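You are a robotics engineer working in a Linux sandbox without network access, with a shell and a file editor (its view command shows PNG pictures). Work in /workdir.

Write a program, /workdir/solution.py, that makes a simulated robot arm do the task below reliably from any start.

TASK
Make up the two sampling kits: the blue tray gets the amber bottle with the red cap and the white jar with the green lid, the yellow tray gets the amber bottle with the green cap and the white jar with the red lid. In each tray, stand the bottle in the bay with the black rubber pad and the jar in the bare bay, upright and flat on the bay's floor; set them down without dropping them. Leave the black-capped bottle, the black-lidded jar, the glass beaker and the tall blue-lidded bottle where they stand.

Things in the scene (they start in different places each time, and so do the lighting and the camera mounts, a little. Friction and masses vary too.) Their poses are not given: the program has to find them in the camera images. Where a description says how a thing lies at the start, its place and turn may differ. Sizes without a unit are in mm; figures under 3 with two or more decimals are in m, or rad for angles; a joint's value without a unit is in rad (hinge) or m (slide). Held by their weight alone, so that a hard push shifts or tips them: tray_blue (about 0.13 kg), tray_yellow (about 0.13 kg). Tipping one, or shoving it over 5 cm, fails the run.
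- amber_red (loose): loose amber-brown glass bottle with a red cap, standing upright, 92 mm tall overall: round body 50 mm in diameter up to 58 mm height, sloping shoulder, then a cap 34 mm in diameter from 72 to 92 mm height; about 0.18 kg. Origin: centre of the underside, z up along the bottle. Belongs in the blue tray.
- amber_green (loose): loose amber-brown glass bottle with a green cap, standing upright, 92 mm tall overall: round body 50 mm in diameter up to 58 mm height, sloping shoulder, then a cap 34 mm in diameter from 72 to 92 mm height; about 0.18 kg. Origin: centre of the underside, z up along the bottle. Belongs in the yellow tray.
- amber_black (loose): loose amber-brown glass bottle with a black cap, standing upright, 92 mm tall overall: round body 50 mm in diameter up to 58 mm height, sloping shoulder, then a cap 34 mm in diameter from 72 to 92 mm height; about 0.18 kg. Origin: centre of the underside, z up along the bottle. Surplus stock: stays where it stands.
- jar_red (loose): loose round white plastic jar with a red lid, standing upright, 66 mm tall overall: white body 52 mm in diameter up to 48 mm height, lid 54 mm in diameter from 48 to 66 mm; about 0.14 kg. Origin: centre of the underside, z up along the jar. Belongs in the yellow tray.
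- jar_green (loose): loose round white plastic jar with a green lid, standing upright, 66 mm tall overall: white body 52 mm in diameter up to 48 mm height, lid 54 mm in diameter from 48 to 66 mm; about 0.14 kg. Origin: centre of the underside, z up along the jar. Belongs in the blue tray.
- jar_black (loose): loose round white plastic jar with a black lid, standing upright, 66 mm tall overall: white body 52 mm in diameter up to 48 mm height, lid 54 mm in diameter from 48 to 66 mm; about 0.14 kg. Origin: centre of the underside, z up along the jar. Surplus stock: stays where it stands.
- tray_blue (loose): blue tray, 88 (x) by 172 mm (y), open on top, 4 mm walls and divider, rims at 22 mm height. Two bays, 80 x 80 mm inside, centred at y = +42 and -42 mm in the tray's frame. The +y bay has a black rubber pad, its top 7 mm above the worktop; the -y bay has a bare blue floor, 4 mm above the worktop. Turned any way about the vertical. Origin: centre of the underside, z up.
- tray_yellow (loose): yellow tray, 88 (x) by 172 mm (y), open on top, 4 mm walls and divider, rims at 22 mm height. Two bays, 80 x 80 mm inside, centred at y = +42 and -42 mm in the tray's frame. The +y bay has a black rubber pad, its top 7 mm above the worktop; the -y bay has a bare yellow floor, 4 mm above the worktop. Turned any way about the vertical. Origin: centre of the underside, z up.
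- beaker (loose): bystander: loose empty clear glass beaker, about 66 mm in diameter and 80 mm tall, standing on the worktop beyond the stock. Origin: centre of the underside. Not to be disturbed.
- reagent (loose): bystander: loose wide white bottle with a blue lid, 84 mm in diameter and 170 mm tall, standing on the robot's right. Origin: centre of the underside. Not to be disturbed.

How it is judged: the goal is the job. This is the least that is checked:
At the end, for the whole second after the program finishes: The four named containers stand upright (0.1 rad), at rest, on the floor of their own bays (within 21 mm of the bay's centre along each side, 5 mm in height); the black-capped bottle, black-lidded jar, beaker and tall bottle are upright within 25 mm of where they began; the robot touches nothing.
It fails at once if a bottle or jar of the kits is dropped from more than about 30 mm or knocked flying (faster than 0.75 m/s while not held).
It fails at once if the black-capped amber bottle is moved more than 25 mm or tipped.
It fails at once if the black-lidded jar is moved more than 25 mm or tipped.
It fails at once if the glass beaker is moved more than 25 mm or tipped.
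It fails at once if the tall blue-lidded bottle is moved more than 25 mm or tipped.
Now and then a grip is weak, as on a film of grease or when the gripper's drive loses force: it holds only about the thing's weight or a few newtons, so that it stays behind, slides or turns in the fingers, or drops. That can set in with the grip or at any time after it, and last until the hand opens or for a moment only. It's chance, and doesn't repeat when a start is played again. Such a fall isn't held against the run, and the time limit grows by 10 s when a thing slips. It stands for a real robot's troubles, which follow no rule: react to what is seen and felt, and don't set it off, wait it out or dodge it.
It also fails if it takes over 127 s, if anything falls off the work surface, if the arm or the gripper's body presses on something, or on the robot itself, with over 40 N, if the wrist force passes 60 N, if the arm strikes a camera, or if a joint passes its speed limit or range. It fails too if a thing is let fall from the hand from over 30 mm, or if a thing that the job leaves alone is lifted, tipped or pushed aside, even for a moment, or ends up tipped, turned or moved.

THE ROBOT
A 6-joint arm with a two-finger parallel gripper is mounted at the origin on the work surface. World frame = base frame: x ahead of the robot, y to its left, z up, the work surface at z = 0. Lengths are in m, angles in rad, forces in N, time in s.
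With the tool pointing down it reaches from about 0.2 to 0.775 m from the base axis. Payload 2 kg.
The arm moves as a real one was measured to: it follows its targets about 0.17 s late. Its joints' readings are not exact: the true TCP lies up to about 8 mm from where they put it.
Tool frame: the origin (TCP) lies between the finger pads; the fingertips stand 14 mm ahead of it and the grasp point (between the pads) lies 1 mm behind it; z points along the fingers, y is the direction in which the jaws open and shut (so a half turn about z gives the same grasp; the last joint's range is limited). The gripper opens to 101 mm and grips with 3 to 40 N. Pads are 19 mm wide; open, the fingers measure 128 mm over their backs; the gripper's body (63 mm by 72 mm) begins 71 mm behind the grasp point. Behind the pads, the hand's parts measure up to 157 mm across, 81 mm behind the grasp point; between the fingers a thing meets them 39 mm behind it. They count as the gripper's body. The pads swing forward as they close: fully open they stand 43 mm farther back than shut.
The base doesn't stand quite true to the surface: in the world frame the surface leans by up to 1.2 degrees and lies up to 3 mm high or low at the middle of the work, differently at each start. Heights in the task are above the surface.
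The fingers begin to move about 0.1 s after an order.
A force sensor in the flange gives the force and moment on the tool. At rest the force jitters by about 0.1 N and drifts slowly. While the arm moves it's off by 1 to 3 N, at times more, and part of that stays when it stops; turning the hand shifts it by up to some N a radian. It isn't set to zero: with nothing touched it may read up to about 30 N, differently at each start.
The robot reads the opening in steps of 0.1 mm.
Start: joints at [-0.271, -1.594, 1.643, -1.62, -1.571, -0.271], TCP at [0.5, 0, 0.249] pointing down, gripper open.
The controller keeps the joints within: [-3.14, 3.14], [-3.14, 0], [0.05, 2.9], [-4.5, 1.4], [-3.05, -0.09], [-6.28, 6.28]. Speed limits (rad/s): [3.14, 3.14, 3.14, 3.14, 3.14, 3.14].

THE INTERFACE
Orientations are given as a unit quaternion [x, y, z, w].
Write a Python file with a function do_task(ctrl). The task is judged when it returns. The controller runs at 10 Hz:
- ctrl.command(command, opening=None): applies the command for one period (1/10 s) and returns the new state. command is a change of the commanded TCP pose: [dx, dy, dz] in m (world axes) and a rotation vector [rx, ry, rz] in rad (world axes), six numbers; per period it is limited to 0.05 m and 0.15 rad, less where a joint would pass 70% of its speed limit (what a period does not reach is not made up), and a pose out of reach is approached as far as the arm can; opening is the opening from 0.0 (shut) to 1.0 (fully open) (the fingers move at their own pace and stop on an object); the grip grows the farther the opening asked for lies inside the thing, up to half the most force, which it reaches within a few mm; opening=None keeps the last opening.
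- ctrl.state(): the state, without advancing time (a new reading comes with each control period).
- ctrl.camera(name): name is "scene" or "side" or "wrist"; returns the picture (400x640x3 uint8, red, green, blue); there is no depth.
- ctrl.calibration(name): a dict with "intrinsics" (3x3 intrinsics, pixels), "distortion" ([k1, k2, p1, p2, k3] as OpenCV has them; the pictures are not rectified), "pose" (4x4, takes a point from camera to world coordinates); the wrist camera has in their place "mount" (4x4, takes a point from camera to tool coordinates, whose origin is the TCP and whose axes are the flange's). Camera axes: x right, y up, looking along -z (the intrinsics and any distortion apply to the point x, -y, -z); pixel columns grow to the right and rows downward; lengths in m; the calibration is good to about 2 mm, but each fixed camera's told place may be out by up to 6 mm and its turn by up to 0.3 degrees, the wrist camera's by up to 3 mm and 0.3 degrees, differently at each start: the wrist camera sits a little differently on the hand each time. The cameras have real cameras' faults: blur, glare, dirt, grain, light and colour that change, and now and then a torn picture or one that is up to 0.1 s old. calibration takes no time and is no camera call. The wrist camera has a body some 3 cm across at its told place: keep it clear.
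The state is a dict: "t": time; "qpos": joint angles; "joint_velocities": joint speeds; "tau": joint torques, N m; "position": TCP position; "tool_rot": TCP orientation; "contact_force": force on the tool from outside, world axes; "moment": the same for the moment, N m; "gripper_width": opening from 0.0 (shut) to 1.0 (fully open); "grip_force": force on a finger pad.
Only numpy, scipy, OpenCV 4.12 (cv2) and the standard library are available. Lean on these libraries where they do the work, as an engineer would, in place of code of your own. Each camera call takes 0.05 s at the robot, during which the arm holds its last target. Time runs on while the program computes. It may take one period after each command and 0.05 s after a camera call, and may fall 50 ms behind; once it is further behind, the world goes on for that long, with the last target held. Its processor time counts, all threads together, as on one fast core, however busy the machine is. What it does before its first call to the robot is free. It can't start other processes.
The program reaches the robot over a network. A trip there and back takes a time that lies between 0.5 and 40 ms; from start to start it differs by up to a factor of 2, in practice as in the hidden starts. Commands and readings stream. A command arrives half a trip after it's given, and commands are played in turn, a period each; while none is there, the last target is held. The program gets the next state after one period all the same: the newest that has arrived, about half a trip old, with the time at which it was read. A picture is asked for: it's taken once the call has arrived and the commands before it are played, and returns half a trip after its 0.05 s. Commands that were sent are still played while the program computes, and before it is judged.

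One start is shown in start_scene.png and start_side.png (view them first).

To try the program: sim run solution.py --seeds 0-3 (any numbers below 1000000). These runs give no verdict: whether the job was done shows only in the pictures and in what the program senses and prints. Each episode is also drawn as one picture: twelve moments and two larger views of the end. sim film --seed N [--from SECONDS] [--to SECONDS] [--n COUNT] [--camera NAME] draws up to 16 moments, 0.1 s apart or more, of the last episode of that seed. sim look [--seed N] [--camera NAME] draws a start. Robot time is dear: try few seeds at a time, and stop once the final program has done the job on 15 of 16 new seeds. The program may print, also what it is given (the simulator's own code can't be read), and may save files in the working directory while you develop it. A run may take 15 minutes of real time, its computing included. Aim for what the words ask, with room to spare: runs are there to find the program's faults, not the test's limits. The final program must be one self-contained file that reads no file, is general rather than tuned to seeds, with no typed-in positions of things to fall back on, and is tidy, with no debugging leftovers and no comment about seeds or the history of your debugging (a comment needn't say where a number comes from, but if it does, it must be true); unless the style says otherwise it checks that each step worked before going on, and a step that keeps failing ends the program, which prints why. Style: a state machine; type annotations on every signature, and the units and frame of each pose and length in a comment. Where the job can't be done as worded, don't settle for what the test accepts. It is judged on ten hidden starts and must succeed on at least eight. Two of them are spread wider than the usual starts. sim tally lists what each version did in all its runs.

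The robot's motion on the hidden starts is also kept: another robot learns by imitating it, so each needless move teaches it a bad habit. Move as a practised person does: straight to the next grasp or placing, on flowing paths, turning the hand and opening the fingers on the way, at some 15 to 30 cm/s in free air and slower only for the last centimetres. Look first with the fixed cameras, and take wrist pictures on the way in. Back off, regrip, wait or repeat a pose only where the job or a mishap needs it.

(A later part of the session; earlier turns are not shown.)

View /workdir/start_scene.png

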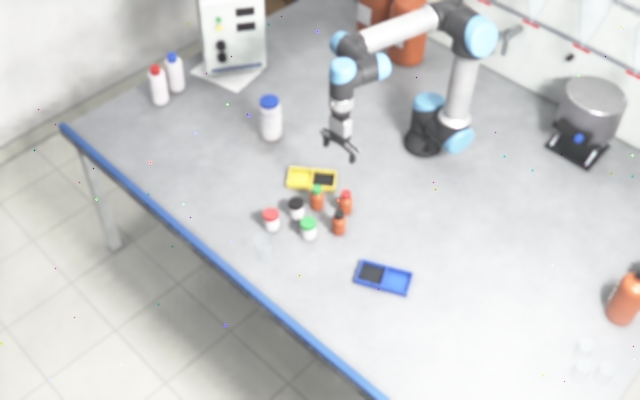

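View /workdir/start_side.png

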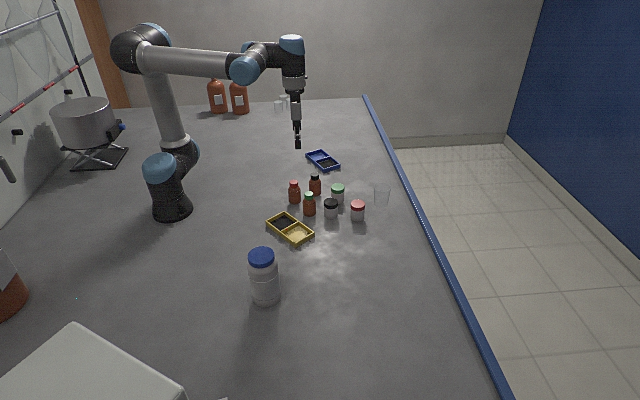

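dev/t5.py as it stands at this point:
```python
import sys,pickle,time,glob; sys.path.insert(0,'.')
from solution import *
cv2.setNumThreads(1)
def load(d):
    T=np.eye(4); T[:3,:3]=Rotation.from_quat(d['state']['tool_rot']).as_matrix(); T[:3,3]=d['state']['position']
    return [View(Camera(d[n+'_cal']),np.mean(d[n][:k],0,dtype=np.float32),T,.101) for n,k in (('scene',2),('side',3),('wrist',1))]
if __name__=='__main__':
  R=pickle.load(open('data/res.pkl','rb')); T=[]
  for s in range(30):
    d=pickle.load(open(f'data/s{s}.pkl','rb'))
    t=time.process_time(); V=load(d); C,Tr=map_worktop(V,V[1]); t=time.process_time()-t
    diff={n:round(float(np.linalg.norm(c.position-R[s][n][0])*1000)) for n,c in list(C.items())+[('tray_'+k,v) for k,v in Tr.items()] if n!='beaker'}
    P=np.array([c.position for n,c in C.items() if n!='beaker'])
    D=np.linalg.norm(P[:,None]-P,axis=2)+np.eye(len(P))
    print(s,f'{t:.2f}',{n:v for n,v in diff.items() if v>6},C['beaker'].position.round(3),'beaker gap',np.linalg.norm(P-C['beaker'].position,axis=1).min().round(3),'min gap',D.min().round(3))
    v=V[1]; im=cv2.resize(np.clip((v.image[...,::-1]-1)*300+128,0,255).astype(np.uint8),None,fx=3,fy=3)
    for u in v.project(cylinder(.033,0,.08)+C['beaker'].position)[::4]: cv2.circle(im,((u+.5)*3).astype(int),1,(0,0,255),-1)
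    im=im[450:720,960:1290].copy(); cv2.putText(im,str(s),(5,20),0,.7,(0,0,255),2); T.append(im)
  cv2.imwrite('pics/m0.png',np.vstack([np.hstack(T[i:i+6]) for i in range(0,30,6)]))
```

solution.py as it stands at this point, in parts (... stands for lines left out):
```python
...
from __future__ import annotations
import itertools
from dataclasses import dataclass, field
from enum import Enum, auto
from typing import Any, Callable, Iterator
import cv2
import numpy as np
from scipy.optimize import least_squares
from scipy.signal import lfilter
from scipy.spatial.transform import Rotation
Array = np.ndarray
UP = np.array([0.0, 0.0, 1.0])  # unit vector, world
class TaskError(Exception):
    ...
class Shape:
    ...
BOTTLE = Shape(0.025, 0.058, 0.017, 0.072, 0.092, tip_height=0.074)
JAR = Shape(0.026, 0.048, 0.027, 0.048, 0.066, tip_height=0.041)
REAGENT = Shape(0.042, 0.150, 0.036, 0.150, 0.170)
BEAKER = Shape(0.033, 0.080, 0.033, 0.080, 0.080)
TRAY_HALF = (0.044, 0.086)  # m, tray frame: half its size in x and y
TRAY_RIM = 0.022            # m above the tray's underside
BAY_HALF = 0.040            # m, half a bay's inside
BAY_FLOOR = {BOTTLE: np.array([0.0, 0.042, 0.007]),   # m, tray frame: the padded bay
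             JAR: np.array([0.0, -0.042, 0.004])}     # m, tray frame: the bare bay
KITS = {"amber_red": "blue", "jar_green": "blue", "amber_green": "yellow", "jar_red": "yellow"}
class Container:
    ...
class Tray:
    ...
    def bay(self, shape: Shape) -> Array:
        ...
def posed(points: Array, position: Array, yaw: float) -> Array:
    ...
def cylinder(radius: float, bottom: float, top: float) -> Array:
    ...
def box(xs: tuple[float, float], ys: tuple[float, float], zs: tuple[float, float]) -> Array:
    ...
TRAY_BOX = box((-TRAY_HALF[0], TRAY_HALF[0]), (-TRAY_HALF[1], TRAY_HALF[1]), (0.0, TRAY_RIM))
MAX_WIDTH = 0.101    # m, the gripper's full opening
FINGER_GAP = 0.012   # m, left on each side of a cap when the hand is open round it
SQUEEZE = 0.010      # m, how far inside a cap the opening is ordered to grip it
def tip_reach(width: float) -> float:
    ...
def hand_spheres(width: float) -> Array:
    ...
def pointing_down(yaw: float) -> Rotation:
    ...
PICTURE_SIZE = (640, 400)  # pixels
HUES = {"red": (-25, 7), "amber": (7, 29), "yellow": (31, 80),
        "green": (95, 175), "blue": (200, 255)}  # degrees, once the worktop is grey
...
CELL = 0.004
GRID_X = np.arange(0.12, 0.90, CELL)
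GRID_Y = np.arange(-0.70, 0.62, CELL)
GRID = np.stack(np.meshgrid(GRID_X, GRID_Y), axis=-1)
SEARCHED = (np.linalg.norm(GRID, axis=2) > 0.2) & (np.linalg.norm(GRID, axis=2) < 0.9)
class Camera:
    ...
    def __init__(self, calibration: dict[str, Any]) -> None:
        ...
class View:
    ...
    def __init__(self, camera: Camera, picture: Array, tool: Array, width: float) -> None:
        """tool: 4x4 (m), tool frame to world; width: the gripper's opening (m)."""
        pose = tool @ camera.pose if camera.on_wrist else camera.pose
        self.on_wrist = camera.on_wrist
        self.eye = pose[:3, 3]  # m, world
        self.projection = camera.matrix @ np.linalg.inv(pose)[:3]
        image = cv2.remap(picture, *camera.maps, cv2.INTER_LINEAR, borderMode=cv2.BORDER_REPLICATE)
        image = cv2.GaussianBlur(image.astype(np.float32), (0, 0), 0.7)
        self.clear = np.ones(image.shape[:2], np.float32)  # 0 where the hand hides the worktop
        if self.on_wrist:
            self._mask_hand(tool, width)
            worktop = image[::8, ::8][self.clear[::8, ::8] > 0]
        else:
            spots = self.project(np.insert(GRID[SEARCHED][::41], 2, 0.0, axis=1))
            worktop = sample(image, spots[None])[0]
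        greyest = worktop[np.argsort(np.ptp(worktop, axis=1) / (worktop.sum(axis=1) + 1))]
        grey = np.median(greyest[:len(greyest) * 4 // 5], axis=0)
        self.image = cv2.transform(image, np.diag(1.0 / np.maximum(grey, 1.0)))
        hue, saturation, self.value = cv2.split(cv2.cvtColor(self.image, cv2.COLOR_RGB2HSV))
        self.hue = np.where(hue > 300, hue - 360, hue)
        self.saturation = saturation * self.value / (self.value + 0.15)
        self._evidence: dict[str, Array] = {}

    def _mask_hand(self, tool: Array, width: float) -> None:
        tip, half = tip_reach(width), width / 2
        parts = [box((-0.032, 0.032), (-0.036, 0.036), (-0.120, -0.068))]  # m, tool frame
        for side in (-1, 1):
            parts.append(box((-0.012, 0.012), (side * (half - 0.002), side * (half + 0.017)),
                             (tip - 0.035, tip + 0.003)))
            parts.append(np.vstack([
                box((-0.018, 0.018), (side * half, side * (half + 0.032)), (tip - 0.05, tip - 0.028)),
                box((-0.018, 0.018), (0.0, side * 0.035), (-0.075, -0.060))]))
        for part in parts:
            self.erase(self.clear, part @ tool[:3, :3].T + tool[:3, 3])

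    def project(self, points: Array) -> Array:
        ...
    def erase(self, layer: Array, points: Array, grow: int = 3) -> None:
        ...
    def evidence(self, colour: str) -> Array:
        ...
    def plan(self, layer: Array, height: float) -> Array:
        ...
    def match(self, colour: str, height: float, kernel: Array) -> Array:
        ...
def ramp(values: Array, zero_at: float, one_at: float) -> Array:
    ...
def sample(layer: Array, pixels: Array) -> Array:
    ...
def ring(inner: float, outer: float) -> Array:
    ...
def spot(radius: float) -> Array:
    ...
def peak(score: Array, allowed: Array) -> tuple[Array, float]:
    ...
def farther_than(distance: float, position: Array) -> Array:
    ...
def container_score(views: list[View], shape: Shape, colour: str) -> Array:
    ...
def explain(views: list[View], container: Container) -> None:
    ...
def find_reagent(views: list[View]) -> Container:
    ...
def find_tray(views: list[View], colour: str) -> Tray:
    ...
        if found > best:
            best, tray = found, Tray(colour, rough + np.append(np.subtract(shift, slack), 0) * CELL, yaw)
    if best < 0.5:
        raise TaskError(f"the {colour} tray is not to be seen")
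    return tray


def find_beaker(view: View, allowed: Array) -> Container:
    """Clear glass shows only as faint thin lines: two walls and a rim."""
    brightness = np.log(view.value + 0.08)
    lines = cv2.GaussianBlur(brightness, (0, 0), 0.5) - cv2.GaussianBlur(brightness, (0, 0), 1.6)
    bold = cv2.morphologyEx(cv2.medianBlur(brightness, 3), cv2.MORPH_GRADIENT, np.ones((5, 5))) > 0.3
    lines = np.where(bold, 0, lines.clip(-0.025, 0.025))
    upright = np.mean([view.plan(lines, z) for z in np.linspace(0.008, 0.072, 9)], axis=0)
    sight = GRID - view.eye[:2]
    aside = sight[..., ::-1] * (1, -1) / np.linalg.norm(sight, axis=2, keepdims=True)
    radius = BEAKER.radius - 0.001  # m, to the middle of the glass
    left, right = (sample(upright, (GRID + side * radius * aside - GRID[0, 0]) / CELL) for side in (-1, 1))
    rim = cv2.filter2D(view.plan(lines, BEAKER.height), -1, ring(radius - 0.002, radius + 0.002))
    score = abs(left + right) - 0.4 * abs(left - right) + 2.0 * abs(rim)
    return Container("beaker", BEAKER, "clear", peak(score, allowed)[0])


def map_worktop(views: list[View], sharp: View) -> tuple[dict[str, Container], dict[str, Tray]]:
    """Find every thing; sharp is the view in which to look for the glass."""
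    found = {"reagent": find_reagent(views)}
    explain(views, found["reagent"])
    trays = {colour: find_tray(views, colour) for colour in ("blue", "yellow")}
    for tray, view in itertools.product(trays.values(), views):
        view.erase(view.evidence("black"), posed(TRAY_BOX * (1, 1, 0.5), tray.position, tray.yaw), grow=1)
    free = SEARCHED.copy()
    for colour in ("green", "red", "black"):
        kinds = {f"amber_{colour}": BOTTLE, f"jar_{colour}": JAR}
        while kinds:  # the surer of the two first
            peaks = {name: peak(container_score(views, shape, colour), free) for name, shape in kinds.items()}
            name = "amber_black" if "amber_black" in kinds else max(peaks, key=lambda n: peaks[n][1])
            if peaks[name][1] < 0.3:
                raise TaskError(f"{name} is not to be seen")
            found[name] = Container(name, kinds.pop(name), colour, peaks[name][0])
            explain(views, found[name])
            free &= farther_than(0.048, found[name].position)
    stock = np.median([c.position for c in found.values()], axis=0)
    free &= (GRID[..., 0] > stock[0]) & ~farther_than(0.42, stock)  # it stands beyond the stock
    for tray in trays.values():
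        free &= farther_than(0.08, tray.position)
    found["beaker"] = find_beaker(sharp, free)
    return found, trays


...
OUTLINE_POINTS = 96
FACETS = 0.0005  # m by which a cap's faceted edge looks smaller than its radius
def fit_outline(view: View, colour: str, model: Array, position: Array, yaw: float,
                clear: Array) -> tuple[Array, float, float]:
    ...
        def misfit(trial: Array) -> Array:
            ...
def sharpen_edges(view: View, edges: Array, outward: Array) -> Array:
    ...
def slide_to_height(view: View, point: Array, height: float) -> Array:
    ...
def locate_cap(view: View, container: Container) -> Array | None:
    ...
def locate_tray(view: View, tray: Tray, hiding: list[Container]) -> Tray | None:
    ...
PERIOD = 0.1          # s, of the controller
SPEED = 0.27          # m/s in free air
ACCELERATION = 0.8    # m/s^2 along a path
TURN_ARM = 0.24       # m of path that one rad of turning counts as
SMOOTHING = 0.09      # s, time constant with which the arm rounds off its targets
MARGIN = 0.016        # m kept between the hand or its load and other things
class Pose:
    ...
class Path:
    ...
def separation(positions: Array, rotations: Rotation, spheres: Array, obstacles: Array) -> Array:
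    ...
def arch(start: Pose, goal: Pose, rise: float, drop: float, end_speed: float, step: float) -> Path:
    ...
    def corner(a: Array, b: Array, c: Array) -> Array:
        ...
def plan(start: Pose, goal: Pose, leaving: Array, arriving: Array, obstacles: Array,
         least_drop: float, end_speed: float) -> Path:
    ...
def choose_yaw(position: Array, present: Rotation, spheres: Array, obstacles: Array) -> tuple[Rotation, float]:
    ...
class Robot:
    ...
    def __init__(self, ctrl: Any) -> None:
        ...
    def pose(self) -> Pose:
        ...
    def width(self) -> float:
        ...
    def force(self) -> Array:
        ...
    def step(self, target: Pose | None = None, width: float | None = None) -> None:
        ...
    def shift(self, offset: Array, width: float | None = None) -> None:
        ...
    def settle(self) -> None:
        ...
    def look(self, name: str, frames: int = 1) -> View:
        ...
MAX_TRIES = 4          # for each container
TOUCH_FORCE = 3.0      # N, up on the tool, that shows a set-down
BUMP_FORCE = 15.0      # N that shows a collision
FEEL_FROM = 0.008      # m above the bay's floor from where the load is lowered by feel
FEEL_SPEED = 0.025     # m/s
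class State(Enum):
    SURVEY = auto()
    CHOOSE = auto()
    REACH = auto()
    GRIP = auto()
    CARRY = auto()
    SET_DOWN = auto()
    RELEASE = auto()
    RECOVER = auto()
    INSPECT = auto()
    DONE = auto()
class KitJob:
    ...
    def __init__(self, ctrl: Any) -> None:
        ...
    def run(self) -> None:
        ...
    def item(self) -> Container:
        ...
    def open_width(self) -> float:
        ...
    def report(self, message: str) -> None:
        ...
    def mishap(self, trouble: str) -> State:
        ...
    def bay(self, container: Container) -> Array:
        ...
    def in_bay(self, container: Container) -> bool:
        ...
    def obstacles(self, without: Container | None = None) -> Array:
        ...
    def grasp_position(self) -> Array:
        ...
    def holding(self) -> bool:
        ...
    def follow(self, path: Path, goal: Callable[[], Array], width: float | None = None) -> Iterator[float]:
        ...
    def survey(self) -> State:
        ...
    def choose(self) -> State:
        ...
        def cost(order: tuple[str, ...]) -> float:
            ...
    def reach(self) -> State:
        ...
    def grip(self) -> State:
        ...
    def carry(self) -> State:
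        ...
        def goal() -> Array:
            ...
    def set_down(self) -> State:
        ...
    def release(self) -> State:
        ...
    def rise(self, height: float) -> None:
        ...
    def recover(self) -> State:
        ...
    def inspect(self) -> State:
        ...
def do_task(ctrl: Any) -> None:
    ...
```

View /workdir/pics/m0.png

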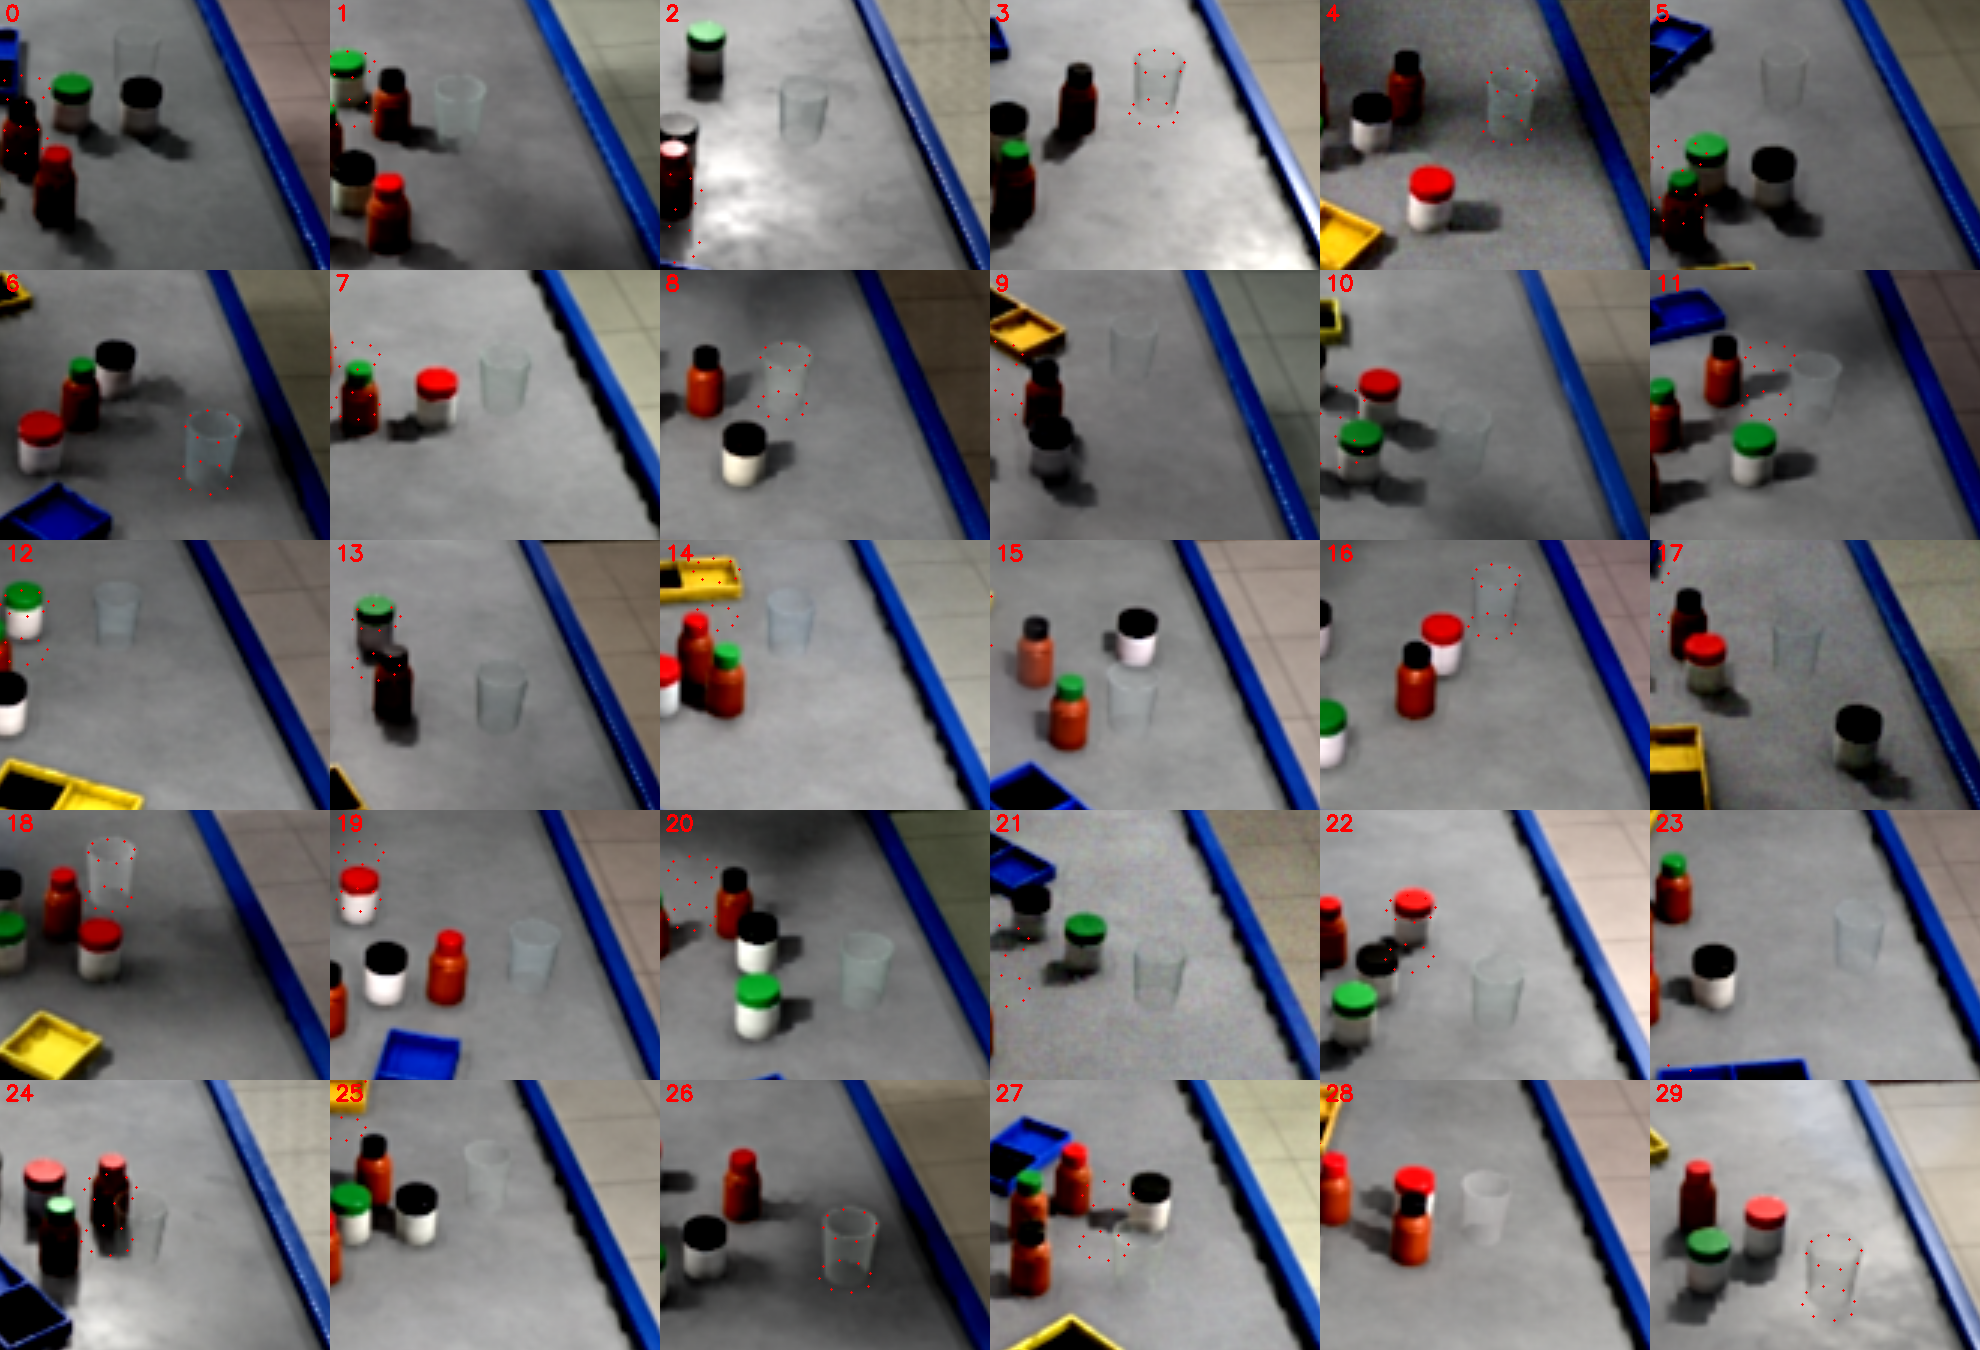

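```bash
cd /workdir; python3 - <<'E'
s=open('solution.py').read()
a=s.index("def find_beaker"); b=s.index("def map_worktop")
s=s[:a]+'''def find_beaker(view: View, allowed: Array, known: list[Array]) -> Container:
    """Clear glass shows only as a faint tint and thin lines: two walls and a rim.

    known: the corner points (m, world) of each other thing, whose edges are left out.
    """
    bare = (view.saturation < 0.15).astype(np.float32)
    for points in known:
        view.erase(bare, points, grow=5)
    brightness = np.log(view.value + 0.08)
    bare *= cv2.morphologyEx(cv2.medianBlur(brightness, 3), cv2.MORPH_GRADIENT, np.ones((5, 5))) < 0.3
    lines = bare * (brightness - cv2.medianBlur(brightness, 5)).clip(-0.015, 0.015)
    tint = (view.image[..., 1] - view.image[..., 0]) / (view.value + 0.1)
    tint = bare * (tint - cv2.blur(tint * bare, (41, 41)) / (cv2.blur(bare, (41, 41)) + 0.01)).clip(-0.03, 0.03)

    sight = GRID - view.eye[:2]
    aside = (sight[..., ::-1] * (1, -1) / np.linalg.norm(sight, axis=2, keepdims=True) / CELL).astype(np.float32)
    cells = ((GRID - GRID[0, 0]) / CELL).astype(np.float32)
    walls = np.zeros((2, *SEARCHED.shape), np.float32)
    heights = np.linspace(0.008, 0.072, 9)  # m
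    for height in heights:
        layer, radius = view.plan(lines, height), float(np.interp(height, (0.0, BEAKER.height), (0.027, 0.032)))
        walls += [sample(layer, cells + side * radius * aside) / len(heights) for side in (-1, 1)]
    rim = cv2.filter2D(view.plan(lines, BEAKER.height), -1, ring(0.030, 0.034))
    tinted = cv2.filter2D(view.plan(tint, BEAKER.height / 2), -1, spot(BEAKER.radius))
    score = abs(walls[0] + walls[1]) - 0.4 * abs(walls[0] - walls[1]) + 2.0 * abs(rim) + 0.7 * tinted
    return Container("beaker", BEAKER, "clear", peak(score, allowed)[0])


'''+s[b:]
s=s.replace('''    for tray in trays.values():
        free &= farther_than(0.08, tray.position)
    found["beaker"] = find_beaker(sharp, free)
''','''    for thing in [*found.values(), *trays.values()]:
        free &= farther_than(0.06, thing.position)
    known = ([cylinder(c.shape.radius, 0.0, c.shape.height) + c.position for c in found.values()]
             + [posed(TRAY_BOX, tray.position, tray.yaw) for tray in trays.values()])
    found["beaker"] = find_beaker(sharp, free, known)
''')
s=s.replace('''        if self.on_wrist:
            self._mask_hand(tool, width)
''','''        self._mask_hand(tool, width)
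        if self.on_wrist:
''')
s=s.replace('''        for part in parts:
            self.erase(self.clear, part @ tool[:3, :3].T + tool[:3, 3])
''','''        if not self.on_wrist:
            parts.append(cylinder(0.050, -0.400, -0.100))  # the wrist
            self.erase(self.clear, cylinder(0.090, 0.0, 0.200))  # the arm's base (m, world)
        for part in parts:
            self.erase(self.clear, part @ tool[:3, :3].T + tool[:3, 3], grow=3 if self.on_wrist else 7)
''')
open('solution.py','w').write(s)
E
OMP_NUM_THREADS=1 python3 dev/t5.py; cat > /tmp/p.py <<'E'
import sys; sys.path.insert(0,'dev')
from t5 import *
import cProfile,pstats,solution
for s in (20,21):
    d=pickle.load(open(f'data/s{s}.pkl','rb')); V=load(d); print(map_worktop(V,V[1])[0]['jar_black'])
cProfile.run("V=load(d);map_worktop(V,V[1])",'/tmp/pr'); pstats.Stats('/tmp/pr').sort_stats('tottime').print_stats(12)
E
OMP_NUM_THREADS=1 python3 /tmp/p.py
```

View /workdir/pics/m0.png

```text
0 1.80 {} [0.784 0.172 0.   ] beaker gap 0.13 min gap 0.088
1 1.66 {} [0.744 0.008 0.   ] beaker gap 0.089 min gap 0.07
2 1.55 {} [0.776 0.    0.   ] beaker gap 0.173 min gap 0.094
3 1.53 {} [0.796 0.08  0.   ] beaker gap 0.115 min gap 0.084
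4 1.54 {} [0.804 0.04  0.   ] beaker gap 0.146 min gap 0.088
5 1.51 {} [0.768 0.14  0.   ] beaker gap 0.242 min gap 0.084
6 1.51 {} [ 0.816 -0.104  0.   ] beaker gap 0.187 min gap 0.088
7 1.60 {} [0.784 0.008 0.   ] beaker gap 0.1 min gap 0.088
8 1.46 {} [0.744 0.04  0.   ] beaker gap 0.102 min gap 0.093
9 1.47 {} [0.78  0.116 0.   ] beaker gap 0.168 min gap 0.088
10 1.46 {} [ 0.748 -0.08   0.   ] beaker gap 0.125 min gap 0.086
11 1.49 {} [0.764 0.02  0.   ] beaker gap 0.12 min gap 0.086
12 1.46 {} [0.748 0.12  0.   ] beaker gap 0.128 min gap 0.08
13 1.49 {} [ 0.784 -0.048  0.   ] beaker gap 0.137 min gap 0.104
14 1.46 {} [0.76  0.092 0.   ] beaker gap 0.141 min gap 0.084
15 1.44 {} [ 0.756 -0.068  0.   ] beaker gap 0.081 min gap 0.111
16 1.44 {} [0.808 0.12  0.   ] beaker gap 0.122 min gap 0.089
17 1.47 {} [0.768 0.008 0.   ] beaker gap 0.121 min gap 0.082
18 1.47 {'amber_black': 13} [0.752 0.144 0.   ] beaker gap 0.113 min gap 0.085
19 1.47 {} [0.812 0.    0.   ] beaker gap 0.119 min gap 0.08
20 1.46 {'jar_black': 185} [ 0.8   -0.092  0.   ] beaker gap 0.142 min gap 0.095
21 1.45 {} [ 0.78  -0.064  0.   ] beaker gap 0.111 min gap 0.091
22 1.43 {'amber_black': 9} [ 0.776 -0.088  0.   ] beaker gap 0.158 min gap 0.093
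23 1.41 {} [ 0.808 -0.028  0.   ] beaker gap 0.203 min gap 0.097
24 1.40 {} [ 0.732 -0.1    0.   ] beaker gap 0.096 min gap 0.084
25 1.48 {} [0.808 0.048 0.   ] beaker gap 0.122 min gap 0.088
26 1.50 {} [ 0.804 -0.104  0.   ] beaker gap 0.174 min gap 0.097
27 1.48 {} [ 0.736 -0.108  0.   ] beaker gap 0.128 min gap 0.088
28 1.44 {} [ 0.772 -0.008  0.   ] beaker gap 0.102 min gap 0.089
29 1.43 {} [ 0.78  -0.144  0.   ] beaker gap 0.127 min gap 0.098
Container(name='jar_black', shape=Shape(radius=0.026, body_top=0.048, cap_radius=0.027, cap_base=0.048, height=0.066, tip_height=0.041), colour='black', position=array([ 0.688, -0.004,  0.   ]))
Container(name='jar_black', shape=Shape(radius=0.026, body_top=0.048, cap_radius=0.027, cap_base=0.048, height=0.066, tip_height=0.041), colour='black', position=array([0.636, 0.076, 0.   ]))
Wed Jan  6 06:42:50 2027    /tmp/pr

         15700 function calls in 1.477 seconds

   Ordered by: internal time
   List reduced from 197 to 12 due to restriction <12>

   ncalls  tottime  percall  cumtime  percall filename:lineno(function)
       64    0.681    0.011    0.681    0.011 {filter2D}
      240    0.639    0.003    0.639    0.003 {matchTemplate}
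       85    0.050    0.001    0.050    0.001 {warpPerspective}
      119    0.012    0.000    0.023    0.000 /workdir/solution.py:205(evidence)
       23    0.009    0.000    0.009    0.000 {remap}
      161    0.008    0.000    0.012    0.000 /workdir/solution.py:232(ramp)
        2    0.007    0.003    0.668    0.334 /workdir/solution.py:308(find_tray)
        1    0.006    0.006    0.044    0.044 /workdir/solution.py:336(find_beaker)
        3    0.004    0.001    0.022    0.007 /workdir/solution.py:156(__init__)
      115    0.004    0.000    0.004    0.000 {method 'reduce' of 'numpy.ufunc' objects}
        9    0.004    0.000    0.675    0.075 /workdir/solution.py:269(container_score)
```

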